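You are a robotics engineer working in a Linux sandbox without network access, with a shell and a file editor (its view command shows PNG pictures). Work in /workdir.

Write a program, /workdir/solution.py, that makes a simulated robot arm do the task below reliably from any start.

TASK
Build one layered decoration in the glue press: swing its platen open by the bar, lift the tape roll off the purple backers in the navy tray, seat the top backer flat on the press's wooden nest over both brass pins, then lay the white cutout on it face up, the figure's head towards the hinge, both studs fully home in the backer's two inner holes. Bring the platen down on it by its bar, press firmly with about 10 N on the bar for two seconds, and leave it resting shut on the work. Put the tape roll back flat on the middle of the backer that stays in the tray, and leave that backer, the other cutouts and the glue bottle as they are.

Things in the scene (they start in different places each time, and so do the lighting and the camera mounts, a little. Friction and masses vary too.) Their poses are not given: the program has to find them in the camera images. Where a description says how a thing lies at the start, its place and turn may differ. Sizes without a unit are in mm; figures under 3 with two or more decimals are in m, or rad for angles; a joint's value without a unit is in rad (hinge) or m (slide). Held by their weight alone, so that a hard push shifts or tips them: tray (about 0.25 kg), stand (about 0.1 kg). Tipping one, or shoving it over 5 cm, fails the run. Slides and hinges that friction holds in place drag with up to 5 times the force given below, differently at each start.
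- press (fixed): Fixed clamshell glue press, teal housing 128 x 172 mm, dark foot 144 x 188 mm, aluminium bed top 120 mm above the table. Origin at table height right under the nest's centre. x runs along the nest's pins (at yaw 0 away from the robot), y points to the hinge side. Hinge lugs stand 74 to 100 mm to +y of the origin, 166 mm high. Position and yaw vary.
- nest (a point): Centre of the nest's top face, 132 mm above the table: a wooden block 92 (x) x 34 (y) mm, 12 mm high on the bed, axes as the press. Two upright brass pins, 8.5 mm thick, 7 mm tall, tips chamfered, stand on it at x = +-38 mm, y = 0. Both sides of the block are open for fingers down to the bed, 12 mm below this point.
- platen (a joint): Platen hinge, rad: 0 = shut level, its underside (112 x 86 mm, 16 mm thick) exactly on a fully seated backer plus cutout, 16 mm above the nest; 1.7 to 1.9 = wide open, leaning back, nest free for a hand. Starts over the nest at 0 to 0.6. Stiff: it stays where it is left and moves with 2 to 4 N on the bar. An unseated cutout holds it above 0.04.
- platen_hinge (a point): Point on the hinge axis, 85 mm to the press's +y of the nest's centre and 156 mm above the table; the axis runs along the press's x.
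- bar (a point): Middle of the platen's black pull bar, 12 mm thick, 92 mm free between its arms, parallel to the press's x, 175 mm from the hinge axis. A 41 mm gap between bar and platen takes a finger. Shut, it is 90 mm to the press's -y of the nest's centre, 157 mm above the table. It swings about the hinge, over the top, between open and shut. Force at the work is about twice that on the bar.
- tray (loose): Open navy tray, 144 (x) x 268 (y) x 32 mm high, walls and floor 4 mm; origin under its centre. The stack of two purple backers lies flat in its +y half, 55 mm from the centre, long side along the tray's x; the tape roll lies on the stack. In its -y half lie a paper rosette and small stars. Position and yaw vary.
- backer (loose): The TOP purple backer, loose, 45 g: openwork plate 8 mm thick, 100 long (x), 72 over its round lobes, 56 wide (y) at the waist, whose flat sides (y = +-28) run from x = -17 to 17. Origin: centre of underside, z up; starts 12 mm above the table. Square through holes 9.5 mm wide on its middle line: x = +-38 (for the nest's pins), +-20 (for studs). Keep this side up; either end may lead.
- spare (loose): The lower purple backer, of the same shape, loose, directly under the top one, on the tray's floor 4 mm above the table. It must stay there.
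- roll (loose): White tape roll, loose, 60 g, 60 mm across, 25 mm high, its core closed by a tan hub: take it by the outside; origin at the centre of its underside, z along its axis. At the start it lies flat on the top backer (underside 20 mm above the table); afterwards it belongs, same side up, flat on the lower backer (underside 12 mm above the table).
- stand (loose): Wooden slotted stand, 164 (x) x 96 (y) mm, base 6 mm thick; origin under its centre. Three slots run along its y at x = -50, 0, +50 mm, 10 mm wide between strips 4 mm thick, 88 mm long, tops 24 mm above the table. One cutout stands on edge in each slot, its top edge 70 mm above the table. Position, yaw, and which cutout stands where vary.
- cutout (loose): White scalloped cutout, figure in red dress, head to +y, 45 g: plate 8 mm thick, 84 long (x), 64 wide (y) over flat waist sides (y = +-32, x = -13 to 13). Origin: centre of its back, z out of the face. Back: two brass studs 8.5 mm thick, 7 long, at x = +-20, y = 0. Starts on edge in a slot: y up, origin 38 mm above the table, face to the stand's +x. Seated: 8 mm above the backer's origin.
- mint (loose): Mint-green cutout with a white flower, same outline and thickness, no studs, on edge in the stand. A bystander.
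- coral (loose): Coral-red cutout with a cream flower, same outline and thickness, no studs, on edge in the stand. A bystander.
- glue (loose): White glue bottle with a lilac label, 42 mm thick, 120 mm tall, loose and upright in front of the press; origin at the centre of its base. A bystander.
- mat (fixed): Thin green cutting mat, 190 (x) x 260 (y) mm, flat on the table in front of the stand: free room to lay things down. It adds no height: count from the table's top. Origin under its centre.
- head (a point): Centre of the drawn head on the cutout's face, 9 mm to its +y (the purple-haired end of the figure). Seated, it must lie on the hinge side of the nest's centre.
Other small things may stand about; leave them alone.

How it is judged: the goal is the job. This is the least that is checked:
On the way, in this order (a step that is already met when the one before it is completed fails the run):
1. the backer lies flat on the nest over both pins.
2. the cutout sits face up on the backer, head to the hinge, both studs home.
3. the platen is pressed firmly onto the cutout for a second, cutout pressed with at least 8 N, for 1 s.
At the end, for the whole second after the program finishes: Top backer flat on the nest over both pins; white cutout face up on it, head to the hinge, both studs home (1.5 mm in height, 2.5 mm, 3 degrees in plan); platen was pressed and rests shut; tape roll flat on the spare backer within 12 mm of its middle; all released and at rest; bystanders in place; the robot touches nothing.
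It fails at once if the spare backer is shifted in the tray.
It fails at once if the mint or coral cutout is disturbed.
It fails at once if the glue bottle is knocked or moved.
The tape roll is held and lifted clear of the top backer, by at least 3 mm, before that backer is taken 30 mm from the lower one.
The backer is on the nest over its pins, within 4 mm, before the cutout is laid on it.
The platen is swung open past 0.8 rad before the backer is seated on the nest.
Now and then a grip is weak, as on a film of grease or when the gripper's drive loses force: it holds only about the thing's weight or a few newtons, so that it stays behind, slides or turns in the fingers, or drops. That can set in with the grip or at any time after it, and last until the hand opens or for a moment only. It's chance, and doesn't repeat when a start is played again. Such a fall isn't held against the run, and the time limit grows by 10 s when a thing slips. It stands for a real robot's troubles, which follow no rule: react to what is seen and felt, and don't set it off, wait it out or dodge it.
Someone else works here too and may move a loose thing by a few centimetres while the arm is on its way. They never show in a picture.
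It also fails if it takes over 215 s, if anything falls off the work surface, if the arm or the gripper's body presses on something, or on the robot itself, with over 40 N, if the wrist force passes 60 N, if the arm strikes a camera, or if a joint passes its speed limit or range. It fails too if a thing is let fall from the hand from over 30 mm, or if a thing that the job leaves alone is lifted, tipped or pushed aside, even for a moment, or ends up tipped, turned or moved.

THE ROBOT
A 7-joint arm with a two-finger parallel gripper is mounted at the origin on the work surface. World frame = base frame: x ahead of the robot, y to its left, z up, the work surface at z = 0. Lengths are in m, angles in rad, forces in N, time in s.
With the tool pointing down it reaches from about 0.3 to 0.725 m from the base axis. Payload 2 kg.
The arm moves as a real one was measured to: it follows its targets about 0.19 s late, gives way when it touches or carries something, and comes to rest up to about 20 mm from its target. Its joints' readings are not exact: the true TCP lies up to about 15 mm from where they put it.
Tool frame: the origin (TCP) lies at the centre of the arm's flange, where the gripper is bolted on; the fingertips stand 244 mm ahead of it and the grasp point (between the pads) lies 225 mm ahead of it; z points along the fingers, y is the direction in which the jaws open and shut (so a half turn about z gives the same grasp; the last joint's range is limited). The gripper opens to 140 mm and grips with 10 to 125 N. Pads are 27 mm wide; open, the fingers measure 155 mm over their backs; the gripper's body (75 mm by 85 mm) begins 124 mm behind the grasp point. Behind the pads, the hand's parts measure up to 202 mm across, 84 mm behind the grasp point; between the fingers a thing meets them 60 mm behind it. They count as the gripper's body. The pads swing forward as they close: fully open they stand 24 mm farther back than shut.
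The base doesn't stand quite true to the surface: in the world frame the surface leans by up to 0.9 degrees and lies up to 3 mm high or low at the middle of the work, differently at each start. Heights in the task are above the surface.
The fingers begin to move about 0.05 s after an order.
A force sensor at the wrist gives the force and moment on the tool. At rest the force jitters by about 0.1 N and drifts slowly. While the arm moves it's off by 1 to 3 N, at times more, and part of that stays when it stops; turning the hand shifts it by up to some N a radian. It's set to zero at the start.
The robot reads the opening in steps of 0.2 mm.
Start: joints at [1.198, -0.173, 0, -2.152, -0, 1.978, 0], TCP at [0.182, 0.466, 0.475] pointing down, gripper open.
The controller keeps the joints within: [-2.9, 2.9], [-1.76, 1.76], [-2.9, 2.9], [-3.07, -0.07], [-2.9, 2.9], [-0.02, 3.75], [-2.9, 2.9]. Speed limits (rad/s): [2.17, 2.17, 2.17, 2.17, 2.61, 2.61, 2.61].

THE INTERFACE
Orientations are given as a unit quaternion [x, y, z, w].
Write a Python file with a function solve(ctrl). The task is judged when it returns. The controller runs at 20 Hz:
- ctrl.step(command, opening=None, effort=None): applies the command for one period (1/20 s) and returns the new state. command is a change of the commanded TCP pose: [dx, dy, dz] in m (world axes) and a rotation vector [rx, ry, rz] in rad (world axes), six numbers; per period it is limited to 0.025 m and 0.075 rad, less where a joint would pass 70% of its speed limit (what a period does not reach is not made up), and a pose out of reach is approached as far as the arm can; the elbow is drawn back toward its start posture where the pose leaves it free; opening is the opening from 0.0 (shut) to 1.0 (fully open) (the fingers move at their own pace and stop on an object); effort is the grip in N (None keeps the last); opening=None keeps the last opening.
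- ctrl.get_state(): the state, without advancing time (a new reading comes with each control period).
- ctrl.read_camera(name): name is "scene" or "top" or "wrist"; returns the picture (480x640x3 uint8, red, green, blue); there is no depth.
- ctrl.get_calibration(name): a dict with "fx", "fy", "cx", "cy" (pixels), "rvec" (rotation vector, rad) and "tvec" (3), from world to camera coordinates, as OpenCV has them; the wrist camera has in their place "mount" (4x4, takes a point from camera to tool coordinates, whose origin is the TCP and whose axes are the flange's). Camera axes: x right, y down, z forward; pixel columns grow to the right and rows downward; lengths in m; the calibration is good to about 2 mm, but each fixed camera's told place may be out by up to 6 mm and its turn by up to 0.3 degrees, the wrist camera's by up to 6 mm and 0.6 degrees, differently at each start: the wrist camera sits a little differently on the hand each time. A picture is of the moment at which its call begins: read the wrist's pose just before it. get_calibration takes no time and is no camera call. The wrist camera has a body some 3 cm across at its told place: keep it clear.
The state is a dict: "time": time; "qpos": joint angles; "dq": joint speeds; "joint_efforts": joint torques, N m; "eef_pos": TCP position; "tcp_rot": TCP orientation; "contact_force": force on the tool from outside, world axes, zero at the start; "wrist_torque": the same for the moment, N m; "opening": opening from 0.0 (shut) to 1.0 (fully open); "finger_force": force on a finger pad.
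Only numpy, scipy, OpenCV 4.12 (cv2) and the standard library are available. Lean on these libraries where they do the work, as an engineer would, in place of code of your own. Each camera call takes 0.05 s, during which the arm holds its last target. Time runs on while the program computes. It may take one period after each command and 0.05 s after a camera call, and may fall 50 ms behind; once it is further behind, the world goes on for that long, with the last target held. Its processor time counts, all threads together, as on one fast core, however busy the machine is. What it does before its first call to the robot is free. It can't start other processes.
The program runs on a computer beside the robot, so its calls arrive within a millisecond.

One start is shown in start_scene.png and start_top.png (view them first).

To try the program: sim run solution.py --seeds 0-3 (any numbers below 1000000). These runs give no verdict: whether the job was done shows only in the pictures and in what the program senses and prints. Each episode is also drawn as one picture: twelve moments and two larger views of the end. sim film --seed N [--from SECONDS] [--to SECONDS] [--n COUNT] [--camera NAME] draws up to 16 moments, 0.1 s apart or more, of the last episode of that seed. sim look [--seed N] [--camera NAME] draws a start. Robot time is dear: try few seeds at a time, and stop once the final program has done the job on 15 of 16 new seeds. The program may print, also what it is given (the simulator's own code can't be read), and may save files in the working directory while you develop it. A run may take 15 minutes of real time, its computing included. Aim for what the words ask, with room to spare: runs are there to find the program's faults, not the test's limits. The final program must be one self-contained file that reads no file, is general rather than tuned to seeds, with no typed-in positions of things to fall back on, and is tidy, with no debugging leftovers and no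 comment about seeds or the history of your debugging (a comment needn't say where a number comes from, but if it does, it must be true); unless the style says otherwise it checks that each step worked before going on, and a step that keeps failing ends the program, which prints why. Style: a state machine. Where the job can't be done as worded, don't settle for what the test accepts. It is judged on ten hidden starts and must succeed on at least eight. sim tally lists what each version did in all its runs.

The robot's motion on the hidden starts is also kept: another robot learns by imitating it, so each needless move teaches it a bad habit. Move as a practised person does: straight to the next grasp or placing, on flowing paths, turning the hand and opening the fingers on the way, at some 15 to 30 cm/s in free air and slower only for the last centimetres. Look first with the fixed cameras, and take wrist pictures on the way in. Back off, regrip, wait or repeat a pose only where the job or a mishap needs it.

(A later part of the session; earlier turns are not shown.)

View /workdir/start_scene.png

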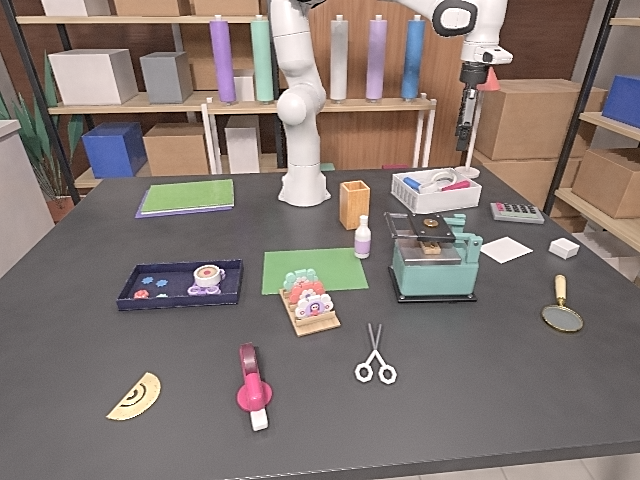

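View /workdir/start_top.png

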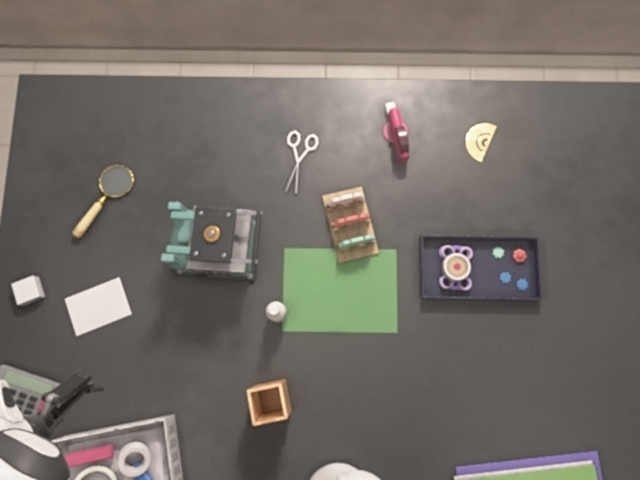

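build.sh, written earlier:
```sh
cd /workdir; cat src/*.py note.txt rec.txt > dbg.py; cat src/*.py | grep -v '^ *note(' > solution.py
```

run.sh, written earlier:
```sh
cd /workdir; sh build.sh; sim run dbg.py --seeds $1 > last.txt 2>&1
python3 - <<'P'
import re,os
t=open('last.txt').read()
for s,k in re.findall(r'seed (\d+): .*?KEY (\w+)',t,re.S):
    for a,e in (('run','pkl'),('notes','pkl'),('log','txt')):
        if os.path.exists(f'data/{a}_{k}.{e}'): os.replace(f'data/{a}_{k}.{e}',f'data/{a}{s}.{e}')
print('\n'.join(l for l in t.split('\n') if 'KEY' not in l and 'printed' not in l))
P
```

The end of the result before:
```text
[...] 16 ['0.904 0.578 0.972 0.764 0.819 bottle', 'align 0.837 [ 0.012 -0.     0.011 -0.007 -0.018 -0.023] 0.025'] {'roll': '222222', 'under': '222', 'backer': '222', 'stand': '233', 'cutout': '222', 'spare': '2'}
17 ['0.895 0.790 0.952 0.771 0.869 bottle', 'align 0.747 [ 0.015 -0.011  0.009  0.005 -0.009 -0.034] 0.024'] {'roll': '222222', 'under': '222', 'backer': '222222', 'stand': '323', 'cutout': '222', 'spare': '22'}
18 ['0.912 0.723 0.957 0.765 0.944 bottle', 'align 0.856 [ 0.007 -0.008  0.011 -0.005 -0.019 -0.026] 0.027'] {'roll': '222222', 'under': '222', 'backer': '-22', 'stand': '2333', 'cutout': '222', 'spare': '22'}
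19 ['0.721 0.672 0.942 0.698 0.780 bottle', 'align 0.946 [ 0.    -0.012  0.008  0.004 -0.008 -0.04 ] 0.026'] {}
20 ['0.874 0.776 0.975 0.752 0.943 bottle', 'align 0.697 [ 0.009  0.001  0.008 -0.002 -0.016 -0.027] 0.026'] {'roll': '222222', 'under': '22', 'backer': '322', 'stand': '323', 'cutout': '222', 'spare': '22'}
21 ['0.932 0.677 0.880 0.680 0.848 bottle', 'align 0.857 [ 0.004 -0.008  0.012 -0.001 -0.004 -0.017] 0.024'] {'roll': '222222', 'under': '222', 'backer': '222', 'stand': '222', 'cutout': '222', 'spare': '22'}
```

```bash
cd /workdir && wc -l src/*.py && cat src/00_head.py src/10_arm.py
```

```bash
cd /workdir && cat src/20_vision.py src/30_models.py
```

```bash
cd /workdir && cat src/40_scene.py; cat build.sh run.sh ed.py t7.py
```

```bash
cd /workdir && head -c 29000 src/50_task.py
```

```bash
cd /workdir && tail -c +29001 src/50_task.py
```

```text
   12 src/00_head.py
  242 src/10_arm.py
  196 src/20_vision.py
  277 src/30_models.py
  303 src/40_scene.py
  596 src/50_task.py
 1626 total
"""Builds a layered decoration in the glue press."""
import math
from collections import Counter, deque, namedtuple
from copy import copy
from functools import lru_cache
from itertools import product

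import cv2
import numpy as np
from scipy.spatial.transform import Rotation


# ---------------------------------------------------------------- geometry

def turn(vector):
    """Rotation matrix of a rotation vector."""
    return cv2.Rodrigues(np.asarray(vector, float))[0]


def turn_vector(matrix):
    return Rotation.from_matrix(matrix).as_rotvec()


def pose(position=(0, 0, 0), rotation=np.eye(3)):
    out = np.eye(4)
    out[:3, :3], out[:3, 3] = rotation, position
    return out


def flat_pose(x, y, z, yaw):
    return pose((x, y, z), turn((0, 0, yaw)))


def apply(frame, points):
    return np.asarray(points, float) @ frame[:3, :3].T + frame[:3, 3]


def box_corners(xs, ys, zs):
    return np.stack(np.meshgrid(xs, ys, zs, indexing="ij"), axis=-1).reshape(-1, 3).astype(float)


def yaw_of(frame):
    return math.atan2(frame[1, 0], frame[0, 0])


def ease(time, duration):
    """The share of a stroke that is done: speed up smoothly, cruise, slow down smoothly."""
    ramp = min(0.4 * duration, 0.55)

    def run_up(t):
        t = np.maximum(t, 0.0)
        within = np.minimum(t, ramp)
        return t - within / 2 - ramp / (2 * math.pi) * np.sin(math.pi * within / ramp)

    return (run_up(time) - run_up(time - duration + ramp)) / (duration - ramp)


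X, Y, Z = np.eye(3)
DOWN = turn((math.pi, 0, 0))        # hand pointing down, camera on the robot's side


# ---------------------------------------------------------------- the arm

PERIOD = 0.05
REACH = 0.240                       # flange to the hand's reference point, near the fingertips
STROKE = 0.140
LINKS = [(0, .333, 0), (0, 0, -1), (0, .316, 1), (.0825, 0, 1),
         (-.0825, .384, -1), (0, 0, 1), (.088, .107, 1)]      # a, d, twist in quarter turns
SPEED_LIMITS = np.array([2.17] * 4 + [2.61] * 3)

# The arm's springs, dampers and friction, as identified from its response.
JOINT_SPRING = np.array([40, 30, 50, 25, 35, 25, 10.0])
TOOL_SPRING = np.array([400] * 3 + [15.0] * 3)
JOINT_DAMPER = np.array([4, 6, 5, 5, 3, 2, 1.0])
TOOL_DAMPER = np.array([37] * 3 + [2.0] * 3)
FRICTION = np.array([1.0, 1.05, 0.72, 0.92, 0.8, 0.74, 0.53])
LINK_MASSES = np.array([0, 0, 3.5, 3.0, 2.0, 1.5, 2.0])
ELBOW_PULL = np.array([0, 0, 0.72, 0, 0.72, 0, 0])
DELAY = 0.085


def arm_model(q):
    """The flange's Jacobian and a rough mass matrix."""
    frame, frames = np.eye(4), []
    for (a, d, twist), angle in zip(LINKS, q):
        ca, sa, c, s = 1 - abs(twist), twist, math.cos(angle), math.sin(angle)
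        frame = frame @ np.array([[c, -s, 0, a], [s * ca, c * ca, -sa, -d * sa],
                                  [s * sa, c * sa, ca, d * ca], [0, 0, 0, 1]])
        frames.append(frame)
    axes, origins = np.array(frames)[:, :3, 2], np.array(frames)[:, :3, 3]
    levers = np.cross(axes, origins[:, None] - origins) * np.tri(7)[:, :, None]
    mass = np.einsum("k,kia,kja->ij", LINK_MASSES, levers, levers) + 0.1 * np.eye(7)
    return np.vstack([levers[-1].T, axes.T]), mass


def damped_inverse(jacobian):
    return jacobian.T @ np.linalg.inv(jacobian @ jacobian.T + 1e-3 * np.eye(6))


def twist_between(start, end):
    return np.r_[end[:3, 3] - start[:3, 3], turn_vector(end[:3, :3] @ start[:3, :3].T)]


def moved(frame, twist):
    return pose(frame[:3, 3] + twist[:3], turn(twist[3:]) @ frame[:3, :3])


class Arm:
    """Follows a path made of overlapping smooth strokes, making up for lag and joint friction.

    Poses are those of the hand (the tool frame, moved REACH along the fingers) in the table's frame.
    """

    def __init__(self, ctrl):
        self.ctrl = ctrl
        self.finger_plan, self.effort = ((0, 0), (STROKE, STROKE)), 20.0       # times and openings
        self.mounting = np.eye(4)           # from the frame of the arm's readings to the table's
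        self.read()
        self.command = self.flange.copy()
        self.base, self.goal, self.strokes = self.hand.copy(), self.hand.copy(), []
        self.slip = np.zeros(7)             # share of each joint's friction now being pushed against
        self.trim = np.zeros(7)             # integral torque
        self.yielding = False               # in contact: do not fight position errors
        self.floating = False               # in contact: hold the path, but let the height be what it is
        self.push = np.zeros(3)             # force to exert with the fingers
        self.velocity, self.force_zero = np.zeros(6), np.zeros(3)
        self.recent_forces = deque([self.raw_force] * 5, maxlen=5)

    def read(self):
        self.state = state = self.ctrl.get_state()
        self.time = state["time"]
        self.flange = self.mounting @ pose(state["eef_pos"], Rotation.from_quat(state["tcp_rot"]).as_matrix())
        self.hand = self.flange @ pose((0, 0, REACH))
        self.gap = state["opening"] * STROKE
        self.raw_force = self.mounting[:3, :3] @ state["contact_force"]

    @property
    def opening(self):
        """The opening that the fingers are told to have now."""
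        return np.interp(self.time, *self.finger_plan)

    def set_opening(self, opening, duration=0.0, delay=0.0):
        start = self.time + delay
        self.finger_plan = (start - PERIOD, start + duration), (self.opening, opening)

    def relax(self):
        """Stay where the hand is, pushing on nothing."""
        self.restart(self.hand)
        self.push, self.yielding, self.floating = np.zeros(3), False, False

    def brake(self):
        """Come smoothly to rest, as at the end of a stroke made at the present speed."""
        self.relax()
        duration, cruised = 0.9, 0.54
        coast = self.velocity * cruised
        self.base = moved(self.hand, -coast * ease(cruised, duration))
        self.strokes = [(self.time - DELAY - cruised, duration, lambda share: coast * share)]
        self.goal = moved(self.base, coast)

    @property
    def force(self):
        return (self.recent_forces[-1] + self.recent_forces[-2]) / 2 - self.force_zero

    def zero_force(self):
        self.force_zero = np.mean(self.recent_forces, axis=0)

    def stroke(self, target, duration, start=None, curve=None):
        """Add a stroke from the present goal to target. Returns the time at which it ends."""
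        self.read()
        start = self.time if start is None else max(start, self.time)
        twist = twist_between(self.goal, target)
        self.strokes.append((start, duration, curve or (lambda u: twist * u)))
        self.goal = target.copy()
        return start + duration

    def shift(self, offset, duration, start=None):
        return self.stroke(pose(offset) @ self.goal, duration, start)

    def restart(self, frame):
        """Drop all strokes and hold this pose."""
        self.base, self.goal, self.strokes = frame.copy(), frame.copy(), []

    def reframe(self, change):
        """Take a better estimate of the table's frame, without moving."""
        self.mounting, self.command, self.base = change @ self.mounting, change @ self.command, change @ self.base
        both = np.kron(np.eye(2), change[:3, :3])
        self.strokes = [(start, duration, lambda u, curve=curve: both @ curve(u))
                        for start, duration, curve in self.strokes]
        self.goal = self.reference(self.end_time)
        self.read()

    def reference(self, time):
        frame = self.base
        for start, duration, curve in self.strokes:
            frame = moved(frame, curve(ease(time - start, duration)))
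        return frame

    @property
    def end_time(self):
        """When the arm will have finished its strokes."""
        return max((start + duration + DELAY for start, duration, _ in self.strokes), default=0.0)

    def error(self):
        return twist_between(self.hand, self.reference(self.time - DELAY))

    def joint_travel(self, hands):
        """The least time in which the joints, at full speed, could run evenly through these poses."""
        q, slowest = np.array(self.state["qpos"]), 0.0
        flanges = np.linalg.inv(self.mounting) @ hands @ pose((0, 0, -REACH))
        for start, end in zip(flanges, flanges[1:]):
            change = damped_inverse(arm_model(q)[0]) @ twist_between(start, end)
            q, slowest = q + change, max(slowest, np.max(np.abs(change) / SPEED_LIMITS))
        return slowest * (len(hands) - 1)

    def tick(self, lead=0.0):
        """Run one control period. lead sends the command that much ahead, to bridge a pause."""
        self.read()
        while self.strokes and sum(self.strokes[0][:2]) < self.time - 0.5:
            self.base = moved(self.base, self.strokes.pop(0)[2](1.0))
        if self.floating:
            self.base = pose(-self.error()[2] * Z) @ self.base
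        due, before, now, after = (self.reference(self.time + dt) @ pose((0, 0, -REACH))
                                   for dt in (-DELAY, lead - PERIOD, lead + PERIOD, lead + 3 * PERIOD))
        q = np.asarray(self.state["qpos"])
        jacobian, mass = arm_model(q)
        to_table = np.kron(np.eye(2), self.mounting[:3, :3])
        jacobian = to_table @ jacobian
        inverse = damped_inverse(jacobian)
        spring = np.diag(JOINT_SPRING) + jacobian.T * TOOL_SPRING @ jacobian
        damper = np.diag(JOINT_DAMPER) + jacobian.T * TOOL_DAMPER @ jacobian
        first, second = (inverse @ twist_between(a, b) / (2 * PERIOD) for a, b in ((before, now), (now, after)))
        speed, acceleration = (first + second) / 2, (second - first) / (2 * PERIOD)
        drift = (inverse @ jacobian - np.eye(7)) @ (ELBOW_PULL * q)
        error = inverse @ twist_between(self.flange, due)
        speed_error = inverse @ (twist_between(due, before) / (DELAY + lead - PERIOD) - jacobian @ self.state["dq"])
        if self.yielding:
            error[:] = speed_error[:] = 0
        self.slip = np.clip(self.slip + (speed + drift + 2.6 * error) * PERIOD / 0.0015, -1, 1)
        trim_rate = 4.0 / (1 + speed @ speed / 0.12)
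        self.trim = np.clip(self.trim + trim_rate * PERIOD * spring @ np.clip(error, -0.01, 0.01), -6, 6)
        wrench = np.r_[self.push, np.cross(self.hand[:3, 3] - self.flange[:3, 3], self.push)]
        torque = damper @ speed + mass @ acceleration + 0.92 * FRICTION * self.slip + self.trim + wrench @ jacobian
        wanted = moved(now, jacobian @ (np.linalg.solve(spring, torque) + 0.42 * error + 0.07 * speed_error))
        step = twist_between(self.command, wanted)
        step /= max(1.0, np.linalg.norm(step[:3]) / 0.024, np.linalg.norm(step[3:]) / 0.072,
                    np.max(np.abs(inverse @ step) / (0.62 * PERIOD * SPEED_LIMITS)))
        self.command = moved(self.command, step)
        was_at, was_then = self.hand, self.time
        self.ctrl.step(step @ to_table, self.opening / STROKE, self.effort)
        self.read()
        self.velocity = twist_between(was_at, self.hand) / (self.time - was_then)
        self.recent_forces.append(self.raw_force)
```

```text
# ---------------------------------------------------------------- pictures and model fitting

COLOURS = {     # ranges of hue, saturation and value
    "purple": [((126, 25, 125), (148, 190, 255)), ((126, 6, 225), (160, 25, 255))],
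    "teal": [((72, 35, 50), (98, 255, 255))],
    "green": [((40, 22, 60), (68, 255, 255))],
    "wood": [((7, 50, 90), (24, 200, 255))],
    "tan": [((10, 25, 110), (30, 130, 255))],
    "brass": [((14, 60, 70), (30, 255, 255))],
    "red": [((160, 55, 120), (180, 255, 255)), ((0, 55, 120), (5, 255, 255))],
    "white": [((0, 0, 150), (180, 32, 255))],
}
DARK = np.full(3, -1 / 3)


class View:
    """One picture, and where it was taken from."""

    def __init__(self, image, calibration, camera, hand=None, gap=None):
        self.image, self.camera, self.hand, self.gap = image, camera, hand, gap
        self.lens = np.array([[calibration["fx"], 0, calibration["cx"]],
                              [0, calibration["fy"], calibration["cy"]], [0, 0, 1]])
        self.free = np.pad(np.ones(np.subtract(image.shape[:2], 8), np.uint8), 4)
        self.colours = {}

    def project(self, points):
        matrix = (self.lens @ np.linalg.inv(self.camera)[:3]).astype(points.dtype)
        seen = cv2.transform(points.reshape(-1, 1, 3), matrix).reshape(points.shape)
        return seen[..., :2] / np.maximum(seen[..., 2:], 0.02)

    def hide(self, hulls):
        """Leave out what lies behind these convex bodies."""
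        for points in hulls:
            cv2.fillConvexPoly(self.free, cv2.convexHull(self.project(points).astype(np.int32)), 0)
        self.colours.clear()

    def without(self, points):
        """The same view, with one more body left out."""
        other = copy(self)
        other.free, other.colours = self.free.copy(), {}
        other.hide([points])
        return other

    def votes(self, colour):
        """A map that is 1 where the picture has this colour, -1 where it has not, 0 where hidden."""
        if colour == "light" and colour not in self.colours:
            grey = self.image.min(axis=2).astype(np.float32)
            self.colours[colour] = np.clip((grey - cv2.blur(grey, (41, 41))) / 15 - 0.6, -1, 1) * self.free
        if colour not in self.colours:
            hsv = cv2.cvtColor(self.image, cv2.COLOR_RGB2HSV)
            mask = np.bitwise_or.reduce([cv2.inRange(hsv, low, high) for low, high in COLOURS[colour]])
            self.colours[colour] = cv2.blur((mask.astype(np.float32) / 127.5 - 1) * self.free, (3, 3))
        return self.colours[colour]

    def shows(self, pixels):
        return sample(self.free, pixels) > 0


def sample(image, pixels):
    flat = pixels.reshape(-1, pixels.shape[-2], 2).astype(np.float32, copy=False)
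    return cv2.remap(image, flat, None, cv2.INTER_LINEAR).reshape(pixels.shape[:-1] + image.shape[2:])


def find_edges(view, pixels, normals, radius, contrast):
    """Offset along each normal to the strongest colour step nearby, and that step's strength.

    contrast weighs red, green and blue so that the thing is brighter than what is around it;
    None takes a step of any kind.
    """
    offsets = np.arange(-radius - 1.0, radius + 1.1, 0.5)
    along = normals[:, ::-1] * (1, -1)
    centres = pixels[:, None] + normals[:, None] * offsets[:, None]
    profile = sum(sample(view.image, centres + along[:, None] * k).astype(np.float32) for k in (-1, 0, 1)) / 3
    step = profile[:, :-2] - profile[:, 2:]
    step = np.linalg.norm(step, axis=2) / 1.7 if contrast is None else np.maximum(step @ contrast, 0)
    peaks = (step[:, 1:-1] >= step[:, :-2]) & (step[:, 1:-1] >= step[:, 2:])
    best = np.argmax(peaks * step[:, 1:-1] * np.exp(-0.7 * (offsets[2:-2] / radius) ** 2), axis=1)
    rows = np.arange(len(best))
    left, middle, right = (step[rows, best + k] for k in range(3))
    fine = np.clip((right - left) / (2 * np.maximum(2 * middle - left - right, 1e-3)), -1, 1)
    return offsets[best + 2] + 0.5 * fine, middle * peaks[rows, best]


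def fit_edges(views, model, prior, sigma, radii=(6, 4, 2.5, 2), start=None):
    """Fit a model's edges to pictures by robust least squares.

    model(values, view) returns groups of Edges in the world. Returns the values and their support:
    the share of the edge points found where the model puts them, marked down if few are in sight.
    """
    prior, sigma = np.asarray(prior, float), np.r_[sigma, 0.4]
    values = np.r_[prior if start is None else start, 0.0]      # last: how far outlines bloom, in pixels
    support = 0.0
    for radius in radii:
        rows, gaps, strengths = [], [], []
        for view in views:
            nudged = [model(values[:-1] + nudge, view) for nudge in np.eye(len(prior)) * 1e-6]
            for k, edges in enumerate(model(values[:-1], view)):
                pixels = view.project(edges.points)
                keep = edges.seen & view.shows(pixels)
                if not keep.any():
                    continue
                pixels, points = pixels[keep], edges.points[keep]
                along = view.project(points + edges.along[keep] * 1e-4) - pixels
                normals = along[:, ::-1] * (1, -1) / (np.linalg.norm(along, axis=1, keepdims=True) + 1e-12)
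                outward = view.project(points + edges.outward[keep] * 1e-4) - pixels
                normals *= np.where(np.sum(normals * outward, axis=1, keepdims=True) < 0, -1, 1)
                gap, strength = find_edges(view, pixels, normals, radius, edges.contrast)
                shifts = view.project(np.array([groups[k].points[keep] for groups in nudged])) - pixels
                rows.append(np.c_[np.sum(shifts * normals, axis=2).T / 1e-6, np.ones(len(gap))])
                gaps.append(gap - values[-1])
                strengths.append(strength)
        if sum(map(len, gaps)) < 12:
            return prior, 0.0
        rows, gaps = np.vstack(rows), np.concatenate(gaps)
        trust = np.clip((np.concatenate(strengths) - 3) / 10, 0, 1)
        change = np.zeros(len(values))
        for scale in (radius, radius / 2, radius / 4, radius / 4):
            weights = trust / (1 + ((gaps - rows @ change) / scale) ** 2) ** 2
            information = rows.T * weights @ rows + np.diag(sigma ** -2)
            change = np.linalg.solve(information,
                                     rows.T @ (weights * gaps) + (np.r_[prior, 0] - values) / sigma ** 2)
        values = values + change
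        support = np.sum((trust > 0.3) & (np.abs(gaps - rows @ change) < 0.8)) / (len(gaps) + 5)
    return values[:-1], support


def fit_pose(view, edges, frame, sigma, **options):
    """Refine a rigid thing's pose. Returns the pose and the fit's support."""
    def placed(values):
        return frame @ pose(values[:3], turn(values[3:]))

    best, support = fit_edges([view], lambda values, _: edges(placed(values), view), np.zeros(6), sigma, **options)
    return placed(best), support


def best_of(results):
    """The best of some (pose, score) pairs."""
    return max(results, key=lambda result: result[1])


def colour_score(view, patches, points):
    """How well pictured colours agree with a thing's patches, from -1 to 1.

    points holds the patches' points in the world, for any number of trial poses.
    """
    pixels, total, first = view.project(points), 0.0, 0
    for colour, weight, local in patches:
        total = total + weight * sample(view.votes(colour), pixels[..., first:first + len(local), :]).mean(axis=-1)
        first += len(local)
    return total / sum(abs(weight) for _, weight, _ in patches)


def edge_score(view, points, outward, width):
    """How much the colour changes across edges, for any number of trial poses."""
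    pixels = view.project(points)
    inside, outside = (sample(view.image, view.project(points + side * width * outward)).astype(np.float32)
                       for side in (-1, 1))
    return np.mean(np.minimum(np.abs(inside - outside) @ np.ones(3), 120) * view.shows(pixels), axis=-1)


def edge_search(view, edges, frame, reach, step, yaws):
    """Slide and turn a thing's edges over a level plane. Returns the pose at which they show best."""
    steps = np.arange(-reach, reach + step / 2, step)
    shifts, trials = box_corners(steps, steps, (0,))[:, None].astype(np.float32), []
    for yaw in yaws:
        turned = pose(frame[:3, 3], turn(yaw * Z) @ frame[:3, :3])
        points, outward = (np.vstack([group[k][group.seen] for group in edges(turned, view)]).astype(np.float32)
                           for k in (0, 2))
        some = slice(None, None, len(points) // 50 + 1)
        scores = edge_score(view, points[some] + shifts, outward[some], 0.6 * step)
        trials.append((pose(shifts[np.argmax(scores), 0]) @ turned, scores.max()))
    return best_of(trials)[0]


def search(view, patches, centre, reach, yaws, tilt=np.eye(3)):
    """Slide and turn a thing's colour patches over a level plane. Returns the best pose and its score."""
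    local = np.vstack([points for _, _, points in patches]) @ tilt.T

    def grid(middle, half, step):
        steps = np.arange(-half, half + step / 2, step)
        return middle + box_corners(steps, steps, (0,))

    def best(places, turns, some=patches, keep=1):
        count = sum(len(points) for _, _, points in some)
        turned = np.array([local[:count] @ turn((0, 0, yaw)).T for yaw in turns], np.float32)
        scores = colour_score(view, some, turned + places[:, None, None].astype(np.float32))
        top = np.argsort(-scores.max(axis=1))[:keep]
        return places[top], turns[np.argmax(scores[top[0]])], scores.max()

    places = best(grid(centre, reach, 0.006), yaws[len(yaws) // 2:][:1], patches[:1], keep=500)[0]
    places = best(places, yaws[len(yaws) // 8::3], keep=40)[0]
    places, yaw, _ = best(places, yaws)
    places, yaw, score = best(grid(places[0], 0.0045, 0.0015), yaw + np.linspace(-0.08, 0.08, 5) * (len(yaws) > 1))
    return flat_pose(*places[0], yaw) @ pose(rotation=tilt), score


# ---------------------------------------------------------------- shapes (written in mm, kept in m)

MM = 0.001
MIRROR_X = ((1, 1, 1), (-1, 1, 1))
MIRROR_XY = MIRROR_X + ((1, -1, 1), (-1, -1, 1))


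class Edges(namedtuple("Edges", "points along outward seen contrast")):
    """Points on a thing's edges, with the edge's direction and the side that is off the thing."""

    def placed(self, frame):
        rotation = frame[:3, :3].T
        return Edges(self.points @ rotation + frame[:3, 3], self.along @ rotation,
                     self.outward @ rotation, self.seen, self.contrast)

    def facing(self, frame, view):
        """Which points have their side wall turned to the camera."""
        camera = (view.camera[:3, 3] - frame[:3, 3]) @ frame[:3, :3]
        return np.sum((camera - self.points) * self.outward, axis=1) > 0

    def silhouette(self, frame, view, thickness):
        """A plate's outline as pictured: its lower edge where the side wall shows, else its upper."""
        return self._replace(points=self.points - np.outer(self.facing(frame, view), Z * thickness)).placed(frame)

    def skyline(self, frame, view):
        """Only the edges with no side wall showing."""
        return self._replace(seen=~self.facing(frame, view)).placed(frame)


def line(start, end, outward, count):
    start, end = np.multiply(start, MM), np.multiply(end, MM)
    along = np.tile((end - start) / np.linalg.norm(end - start), (count, 1))
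    return Edges(np.linspace(start, end, count), along, np.tile(outward, (count, 1)), np.ones(count, bool), None)


def arc(centre, radius, first, last, count, hole=False):
    angles = np.radians(np.linspace(first, last, count))
    spokes = np.c_[np.cos(angles), np.sin(angles), np.zeros(count)]
    return Edges((centre + spokes * radius) * MM, np.cross(Z, spokes), -spokes if hole else spokes,
                 np.ones(count, bool), None)


def join(*parts, mirror=((1, 1, 1),), contrast=None):
    points, along, outward = (np.vstack([part[k] * sign for sign in mirror for part in parts]) for k in range(3))
    return Edges(points, along, outward, np.ones(len(points), bool), contrast)


def rectangle(x, y, z, count):
    """The edges of a level rectangle with these half sizes."""
    return join(line((x, y / count / 2, z), (x, y * 0.92, z), X, count),
                line((x / count / 2, y, z), (x * 0.92, y, z), Y, count), mirror=MIRROR_XY)


def spots(xs, ys, zs):
    return box_corners(xs, ys, zs) * MM


def ring(radius, z, count=12, centre=(0, 0)):
    return arc((*centre, z), radius, 0, 360 - 360 / count, count).points


def border(x, y, z, count=3):
    return rectangle(x, y, z, count).points


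# A patch is (colour, weight, points); a negative weight says that the colour is not there.
# A thing's first patch lies near its middle.

MAT_SIZE = (95, 130)
MAT_EDGES = rectangle(*MAT_SIZE, 0, 16)._replace(contrast=np.array([-0.5, 1.3, -0.5]))
MAT_PATCHES = [("green", 1, np.vstack([ring(85, 0, 16), ring(40, 0, 6)])), ("green", 1, border(88, 123, 0, 5)),
               ("green", -2, border(102, 137, 0, 5))]

ROLL_RIM = arc((0, 0, 25), 29.6, 0, 352, 44)
ROLL_TOP = join(arc((0, 0, 25), 24.6, 0, 350, 30), arc((0, 0, 24.4), 8, 0, 340, 18))
ROLL_PATCHES = [("tan", 1, ring(16, 25)), ("red", 1, ring(3.5, 25, 5)), ("white", 1, ring(27.3, 25, 16))]

BACKER_TOP = join(
    arc((34.3, 20.5, 8), 14.9, -30, 140, 18), arc((34.3, 20.5, 8), 10, -50, 230, 18, hole=True),
    line((50, 1, 8), (50, 8, 8), X, 4), line((1, 28, 8), (17, 28, 8), Y, 7), line((6, 10.1, 8), (18, 10.1, 8), Y, 5),
    line((6, 23, 8), (16, 23, 8), -Y, 4), line((3.4, 13, 8), (3.4, 20, 8), X, 3),
    *[edge for x in (20, 38) for edge in (line((x - 3, 4.75, 8), (x + 3, 4.75, 8), -Y, 3),
                                          line((x - 4.75, 1, 8), (x - 4.75, 3, 8), X, 2),
                                          line((x + 4.75, 1, 8), (x + 4.75, 3, 8), -X, 2))], mirror=MIRROR_XY)
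BACKER_RINGS = np.vstack([ring(12.5, 8, 8, (x, y)) for x in (-34.3, 34.3) for y in (-20.5, 20.5)])
BACKER_PATCHES = [("purple", 0.5, np.vstack([spots((-29, -12, 0, 12, 29), (-7, 7), (8,)), spots((-9, 0, 9), (-25, 25), (8,))])),
                  ("purple", 1.5, BACKER_RINGS), ("purple", -1.5, border(58, 42, 8, 4)),
                  ("purple", -0.5, spots((-9, 9), (-34, 34), (8,)))]

CUTOUT_RIM = join(arc((29, 0, 8), 12.95, 5, 55, 6), arc((23.9, 18.6, 8), 11.9, -5, 135, 14),
                  line((1, 32.1, 8), (11, 32.1, 8), Y, 5), mirror=MIRROR_XY)
CUTOUT_FIGURE = join(arc((0, 0, 8), 22.1, -85, 85, 18), arc((28.05, 0, 8), 4.5, 0, 330, 12),
                     arc((0, 8.9, 8), 10.35, 5, 85, 7), line((10.35, -1, 8), (10.35, 8, 8), X, 5),
                     arc((0, 7.5, 8), 7.8, -30, 80, 7), line((10.9, -15, 8), (10.9, -10, 8), X, 3),
                     line((1, -16.05, 8), (9, -16.05, 8), -Y, 5), mirror=MIRROR_X)
CUTOUT_STUDS = join(line((15.75, 0, -1), (15.75, 0, -4.5), -X, 4), line((24.25, 0, -1), (24.25, 0, -4.5), X, 4),
                    mirror=MIRROR_X)
CUTOUT_CREST = join(line((13, 32, 1), (13, 32, 7), X, 4), line((41.9, 0, 1), (41.9, 0, 7), X, 5), mirror=MIRROR_X)
CUTOUT_PATCHES = [("white", 1, ring(27, 8, 14)), ("red", 1, spots((-7, 0, 7), (-14, -10), (8,))),
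                  ("purple", 0.5, np.vstack([ring(19.5, 8, 8), spots((0,), (17,), (8,))])),
                  ("white", 1, np.vstack([spots((-37, 37), (0,), (8,)), spots((-29, 29), (-23, 23), (8,))])),
                  ("white", -0.7, border(49, 39, 8))]
IN_SLOT = np.array([[0, 0, 1], [1, 0, 0], [0, 1, 0.0]])       # the cutout's axes in the stand's
STUD_TILT = 0.235                                             # leaning on its foot and its studs
ON_STUDS = pose(0.007 * Z)                                    # where it comes to rest

SLOTS = (-50, 0, 50)
STAND_BASE = rectangle(82, 48, 6, 10)
STAND_PATCHES = [("wood", 1, spots((-28, -22, 22, 28), (-30, -10, 10, 30), (6,))),
                 ("wood", 1, np.vstack([spots((-76, 76), (-42, -21, 0, 21, 42), (6,)), spots((-25, 25), (-43, 43), (6,))])),
                 ("wood", -1.5, border(88, 54, 6, 4)), ("wood", -1, spots(SLOTS, (-24, -8, 8, 24), (69,)))]

GLUE_PATCHES = [("light", 1, np.vstack([ring(5, 118, 4), ring(13, 85, 8)])), ("light", -1, ring(36, 85))]

# The press's frame is that of its nest. The platen's lies on the hinge axis.
NEST_HEIGHT = 0.132
HINGE = np.array([0, 0.085, 0.024])
BAR = np.array([0, -0.175, 0.001])
NEST_TOP = rectangle(45.6, 16.8, 0, 8)
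BED_EDGES = join(line((66.25, -62, -12), (66.25, 55, -12), X, 22), line((3, -64.25, -12), (64, -64.25, -12), -Y, 12), mirror=MIRROR_X)
BED_BACK = line((-46, 58, -12), (46, 58, -12), Y, 16)
LUG_TOPS = join(line((61.5, 78, 34), (61.5, 95, 34), X, 6), line((47.5, 78, 34), (47.5, 95, 34), -X, 6),
                line((51, 98.3, 34), (59, 98.3, 34), Y, 4), mirror=MIRROR_X)
BED_NEAR = line((-66.25, -62, -12), (-66.25, 55, -12), -X, 22)
PLATEN_TOP = join(line((56, -124, 8), (56, -47, 8), X, 8), line((4, -44.3, 8), (44, -44.3, 8), Y, 6),
                  arc((42.2, -55.3, 9.5), 4, 0, 300, 6), arc((42.2, -113.7, 9.5), 4, 0, 300, 6),
                  arc((0, -85, 13.4), 16.3, -82, 82, 12), mirror=MIRROR_X)
PRESS_PATCHES = [("teal", 1, np.vstack([spots((-40, -20, 0, 20, 40), (82, 92), (0,))])),
                 ("teal", 1, spots((-60, -53, 53, 60), (79, 87, 95), (34,))),
                 ("teal", -1, np.vstack([spots((-58, -30, 0, 30, 58), (112,), (34,)), spots((-76, 76), (90, 100), (34,))])),
                 ("teal", -1, spots((-60, -30, 0, 30, 60), (-58, 0, 30), (0,))),
                 ("brass", 0.3, ring(11, 55, 8, (0, 8)))]


def platen_frame(press, angle):
    return press @ pose(HINGE, turn((-angle, 0, 0)))


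def mat_edges(frame, view):
    return [MAT_EDGES.placed(frame)]


def roll_edges(frame, view):
    return [ROLL_RIM.skyline(frame, view), ROLL_TOP.placed(frame)]


def backer_edges(frame, view):
    return [BACKER_TOP.skyline(frame, view)]


def cutout_edges(frame, view):
    return [CUTOUT_RIM.skyline(frame, view), CUTOUT_FIGURE.placed(frame)]


def standing_cutout_edges(frame, view):
    upper = CUTOUT_RIM._replace(seen=(CUTOUT_RIM.outward[:, 1] > 0.4) & (CUTOUT_RIM.points[:, 1] > 0.015))
    return [upper.placed(frame), CUTOUT_CREST.placed(frame), CUTOUT_STUDS.placed(frame)]


def stand_edges(frame, view):
    return [STAND_BASE.silhouette(frame, view, 0.006)]


def open_press_edges(frame, view):
    return [BED_EDGES.placed(frame), BED_BACK.placed(frame), LUG_TOPS.skyline(frame, view),
            NEST_TOP.placed(frame)]


def bar_edges(platen, view):
    """Both sides of the round bar as the camera sees them."""
    sight = (apply(platen, BAR) - view.camera[:3, 3]) @ platen[:3, :3]
    side = np.cross(X, sight) / np.linalg.norm(sight[1:])
    middle = BAR + np.outer(np.linspace(-0.042, 0.042, 14), X)
    outward = np.repeat([side, -side], len(middle), axis=0)
    return Edges(np.tile(middle, (2, 1)) + 0.006 * outward, np.tile(X, (len(outward), 1)), outward,
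                 np.ones(len(outward), bool), None).placed(platen)


def bar_score(view, platen):
    """How much the picture shows a dark bar between light ends here."""
    bar = bar_edges(platen, view)
    inside, outside = (sample(view.image, view.project(bar.points + side * 0.0025 * bar.outward)).mean(axis=1)
                       for side in (-1, 1))
    sides = (np.clip(outside - inside, -10, 20) * view.shows(view.project(bar.points))).reshape(2, -1).mean(axis=1)
    ends = sample(view.votes("light"), view.project(apply(platen, BAR + spots((-49, 49), (-3, 0, 3), (0,)))))
    return sides.min() / 20 + 0.5 * ends.mean()


def shut_press_edges(press, angle, view):
    platen = platen_frame(press, angle)
    return [BED_NEAR.placed(press), LUG_TOPS.skyline(press, view), PLATEN_TOP.placed(platen), bar_edges(platen, view)]


def fit_shut_press(view, press, angles, reach, yaw_reach, width, sigma):
    """Find the press, its platen still over the nest, near a rough pose. Returns pose, angle and support."""
    steps = np.linspace(-reach, reach, 7)
    shifts = box_corners(steps, steps, (0,))[:, None].astype(np.float32)

    def scores(*groups):
        points, outward = (np.vstack([group[k] for group in groups]).astype(np.float32) for k in (0, 2))
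        return edge_score(view, points + shifts, outward, width)

    trials = []
    for yaw in np.linspace(-yaw_reach, yaw_reach, 2 * round(yaw_reach / 0.04) + 1):
        turned = press @ flat_pose(0, 0, 0, yaw)
        body = scores(BED_NEAR.placed(turned), LUG_TOPS.placed(turned))
        for angle in angles:
            total = body + scores(*shut_press_edges(turned, angle, view)[2:])
            trials.append((total.max(), angle, pose(shifts[np.argmax(total), 0]) @ turned))
    _, angle, press = max(trials, key=lambda trial: trial[0])

    def placed(values):
        return press @ pose(values[:3], turn(values[3:6]))

    best, support = fit_edges([view], lambda values, _: shut_press_edges(placed(values), values[6], view),
                              np.r_[np.zeros(6), angle], np.r_[sigma, 0.1], radii=(4, 3, 2, 2))
    return placed(best), max(best[6], 0.0), support


# ---------------------------------------------------------------- the hand's shape

def tip_ahead(gap):
    """How far the fingertips stand ahead of the hand's reference point: they swing on 100 mm links."""
    return 0.244 - REACH - 0.1 * (0.9988 - np.sqrt(1 - (gap / 0.2 - 0.049) ** 2))


def hand_hulls(gap):
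    """Convex bodies, in the hand's frame, that cover what the hand hides from its camera."""
    tip, hulls = tip_ahead(gap) / MM, [spots((-28, 28), (-50, 50), (-170, -148))]
    for side in (-1, 1):
        inner = side * gap / 2 / MM
        hulls.append(spots((-14.5, 14.5), (inner - side, inner + side * 9), (tip - 70, tip + 1.5)))
        hulls.append(np.vstack([spots((-18, 18), (inner + side * 3, inner + side * 45), (tip - 62,)),
                                spots((-18, 18), (side * 7, side * 70), (-165,))]))
    return hulls


def hand_balls(gaps, carrying=None):
    """For each opening, balls (x, y, z, radius) in the hand's frame that cover hand, camera, wrist and load."""
    half, tip = gaps / 2 / MM, tip_ahead(gaps) / MM
    balls = [(0, 0, -165, 55), (-69, -14, -220, 25), (0, 0, -260, 60), (0, 0, -340, 85)]
    for side in (-1, 1):
        balls += [(-9, side * (half + 4), tip - 5, 6), (9, side * (half + 4), tip - 5, 6),
                  (0, side * (half + 4), tip - 35, 15), (0, side * (half + 20), tip - 72, 22),
                  (0, side * (half / 2 + 42), tip - 105, 24)]
    if carrying is not None:
        balls += [(*point / MM, 0) for point in carrying]
    out = np.empty((len(gaps), len(balls), 4))
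    for k, ball in enumerate(balls):
        out[:, k, 0], out[:, k, 1], out[:, k, 2], out[:, k, 3] = ball
    return out * MM


@lru_cache
def pad_edges(gap):
    """The outline of both fingertips, in the hand's frame."""
    tip, half, inner, outer = tip_ahead(gap) / MM, 12.35, gap / 2 / MM + 0.55, gap / 2 / MM + 6.9
    return join(line((-half, outer, tip - 24), (-half, outer, tip - 2), Y, 16),
                line((-half, inner + 1.7, tip), (-half, outer - 1.7, tip), -X, 3),
                line((2 - half, inner, tip), (half - 2, inner, tip), -Y, 15),
                line((half, inner, tip - 3), (half, inner, tip - 19), -Y, 12),
                mirror=((1, 1, 1), (1, -1, 1)), contrast=DARK)


def fit_camera_error(views, start=None):
    """Where the fingertips appear to be, in pictures whose hand frame is the origin (six values)."""
    if start is None:
        view, steps = views[0], np.linspace(-0.009, 0.009, 13)
        pads, shifts = pad_edges(view.gap), box_corners(steps, steps, steps)
        grey = cv2.cvtColor(view.image, cv2.COLOR_RGB2GRAY).astype(np.float32)
        off, on = (sample(grey, view.project(pads.points + side * 0.001 * pads.outward + shifts[:, None]))
                   for side in (1, -1))
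        start = np.r_[shifts[np.argmax(np.clip(off - on, -10, 25).sum(axis=1))], 0, 0, 0]
    return fit_edges(views, lambda values, view: [pad_edges(view.gap).placed(pose(values[:3], turn(values[3:])))],
                     np.zeros(6), [0.004] * 3 + [0.005] * 3, radii=(2.5, 2), start=start)[0]
```

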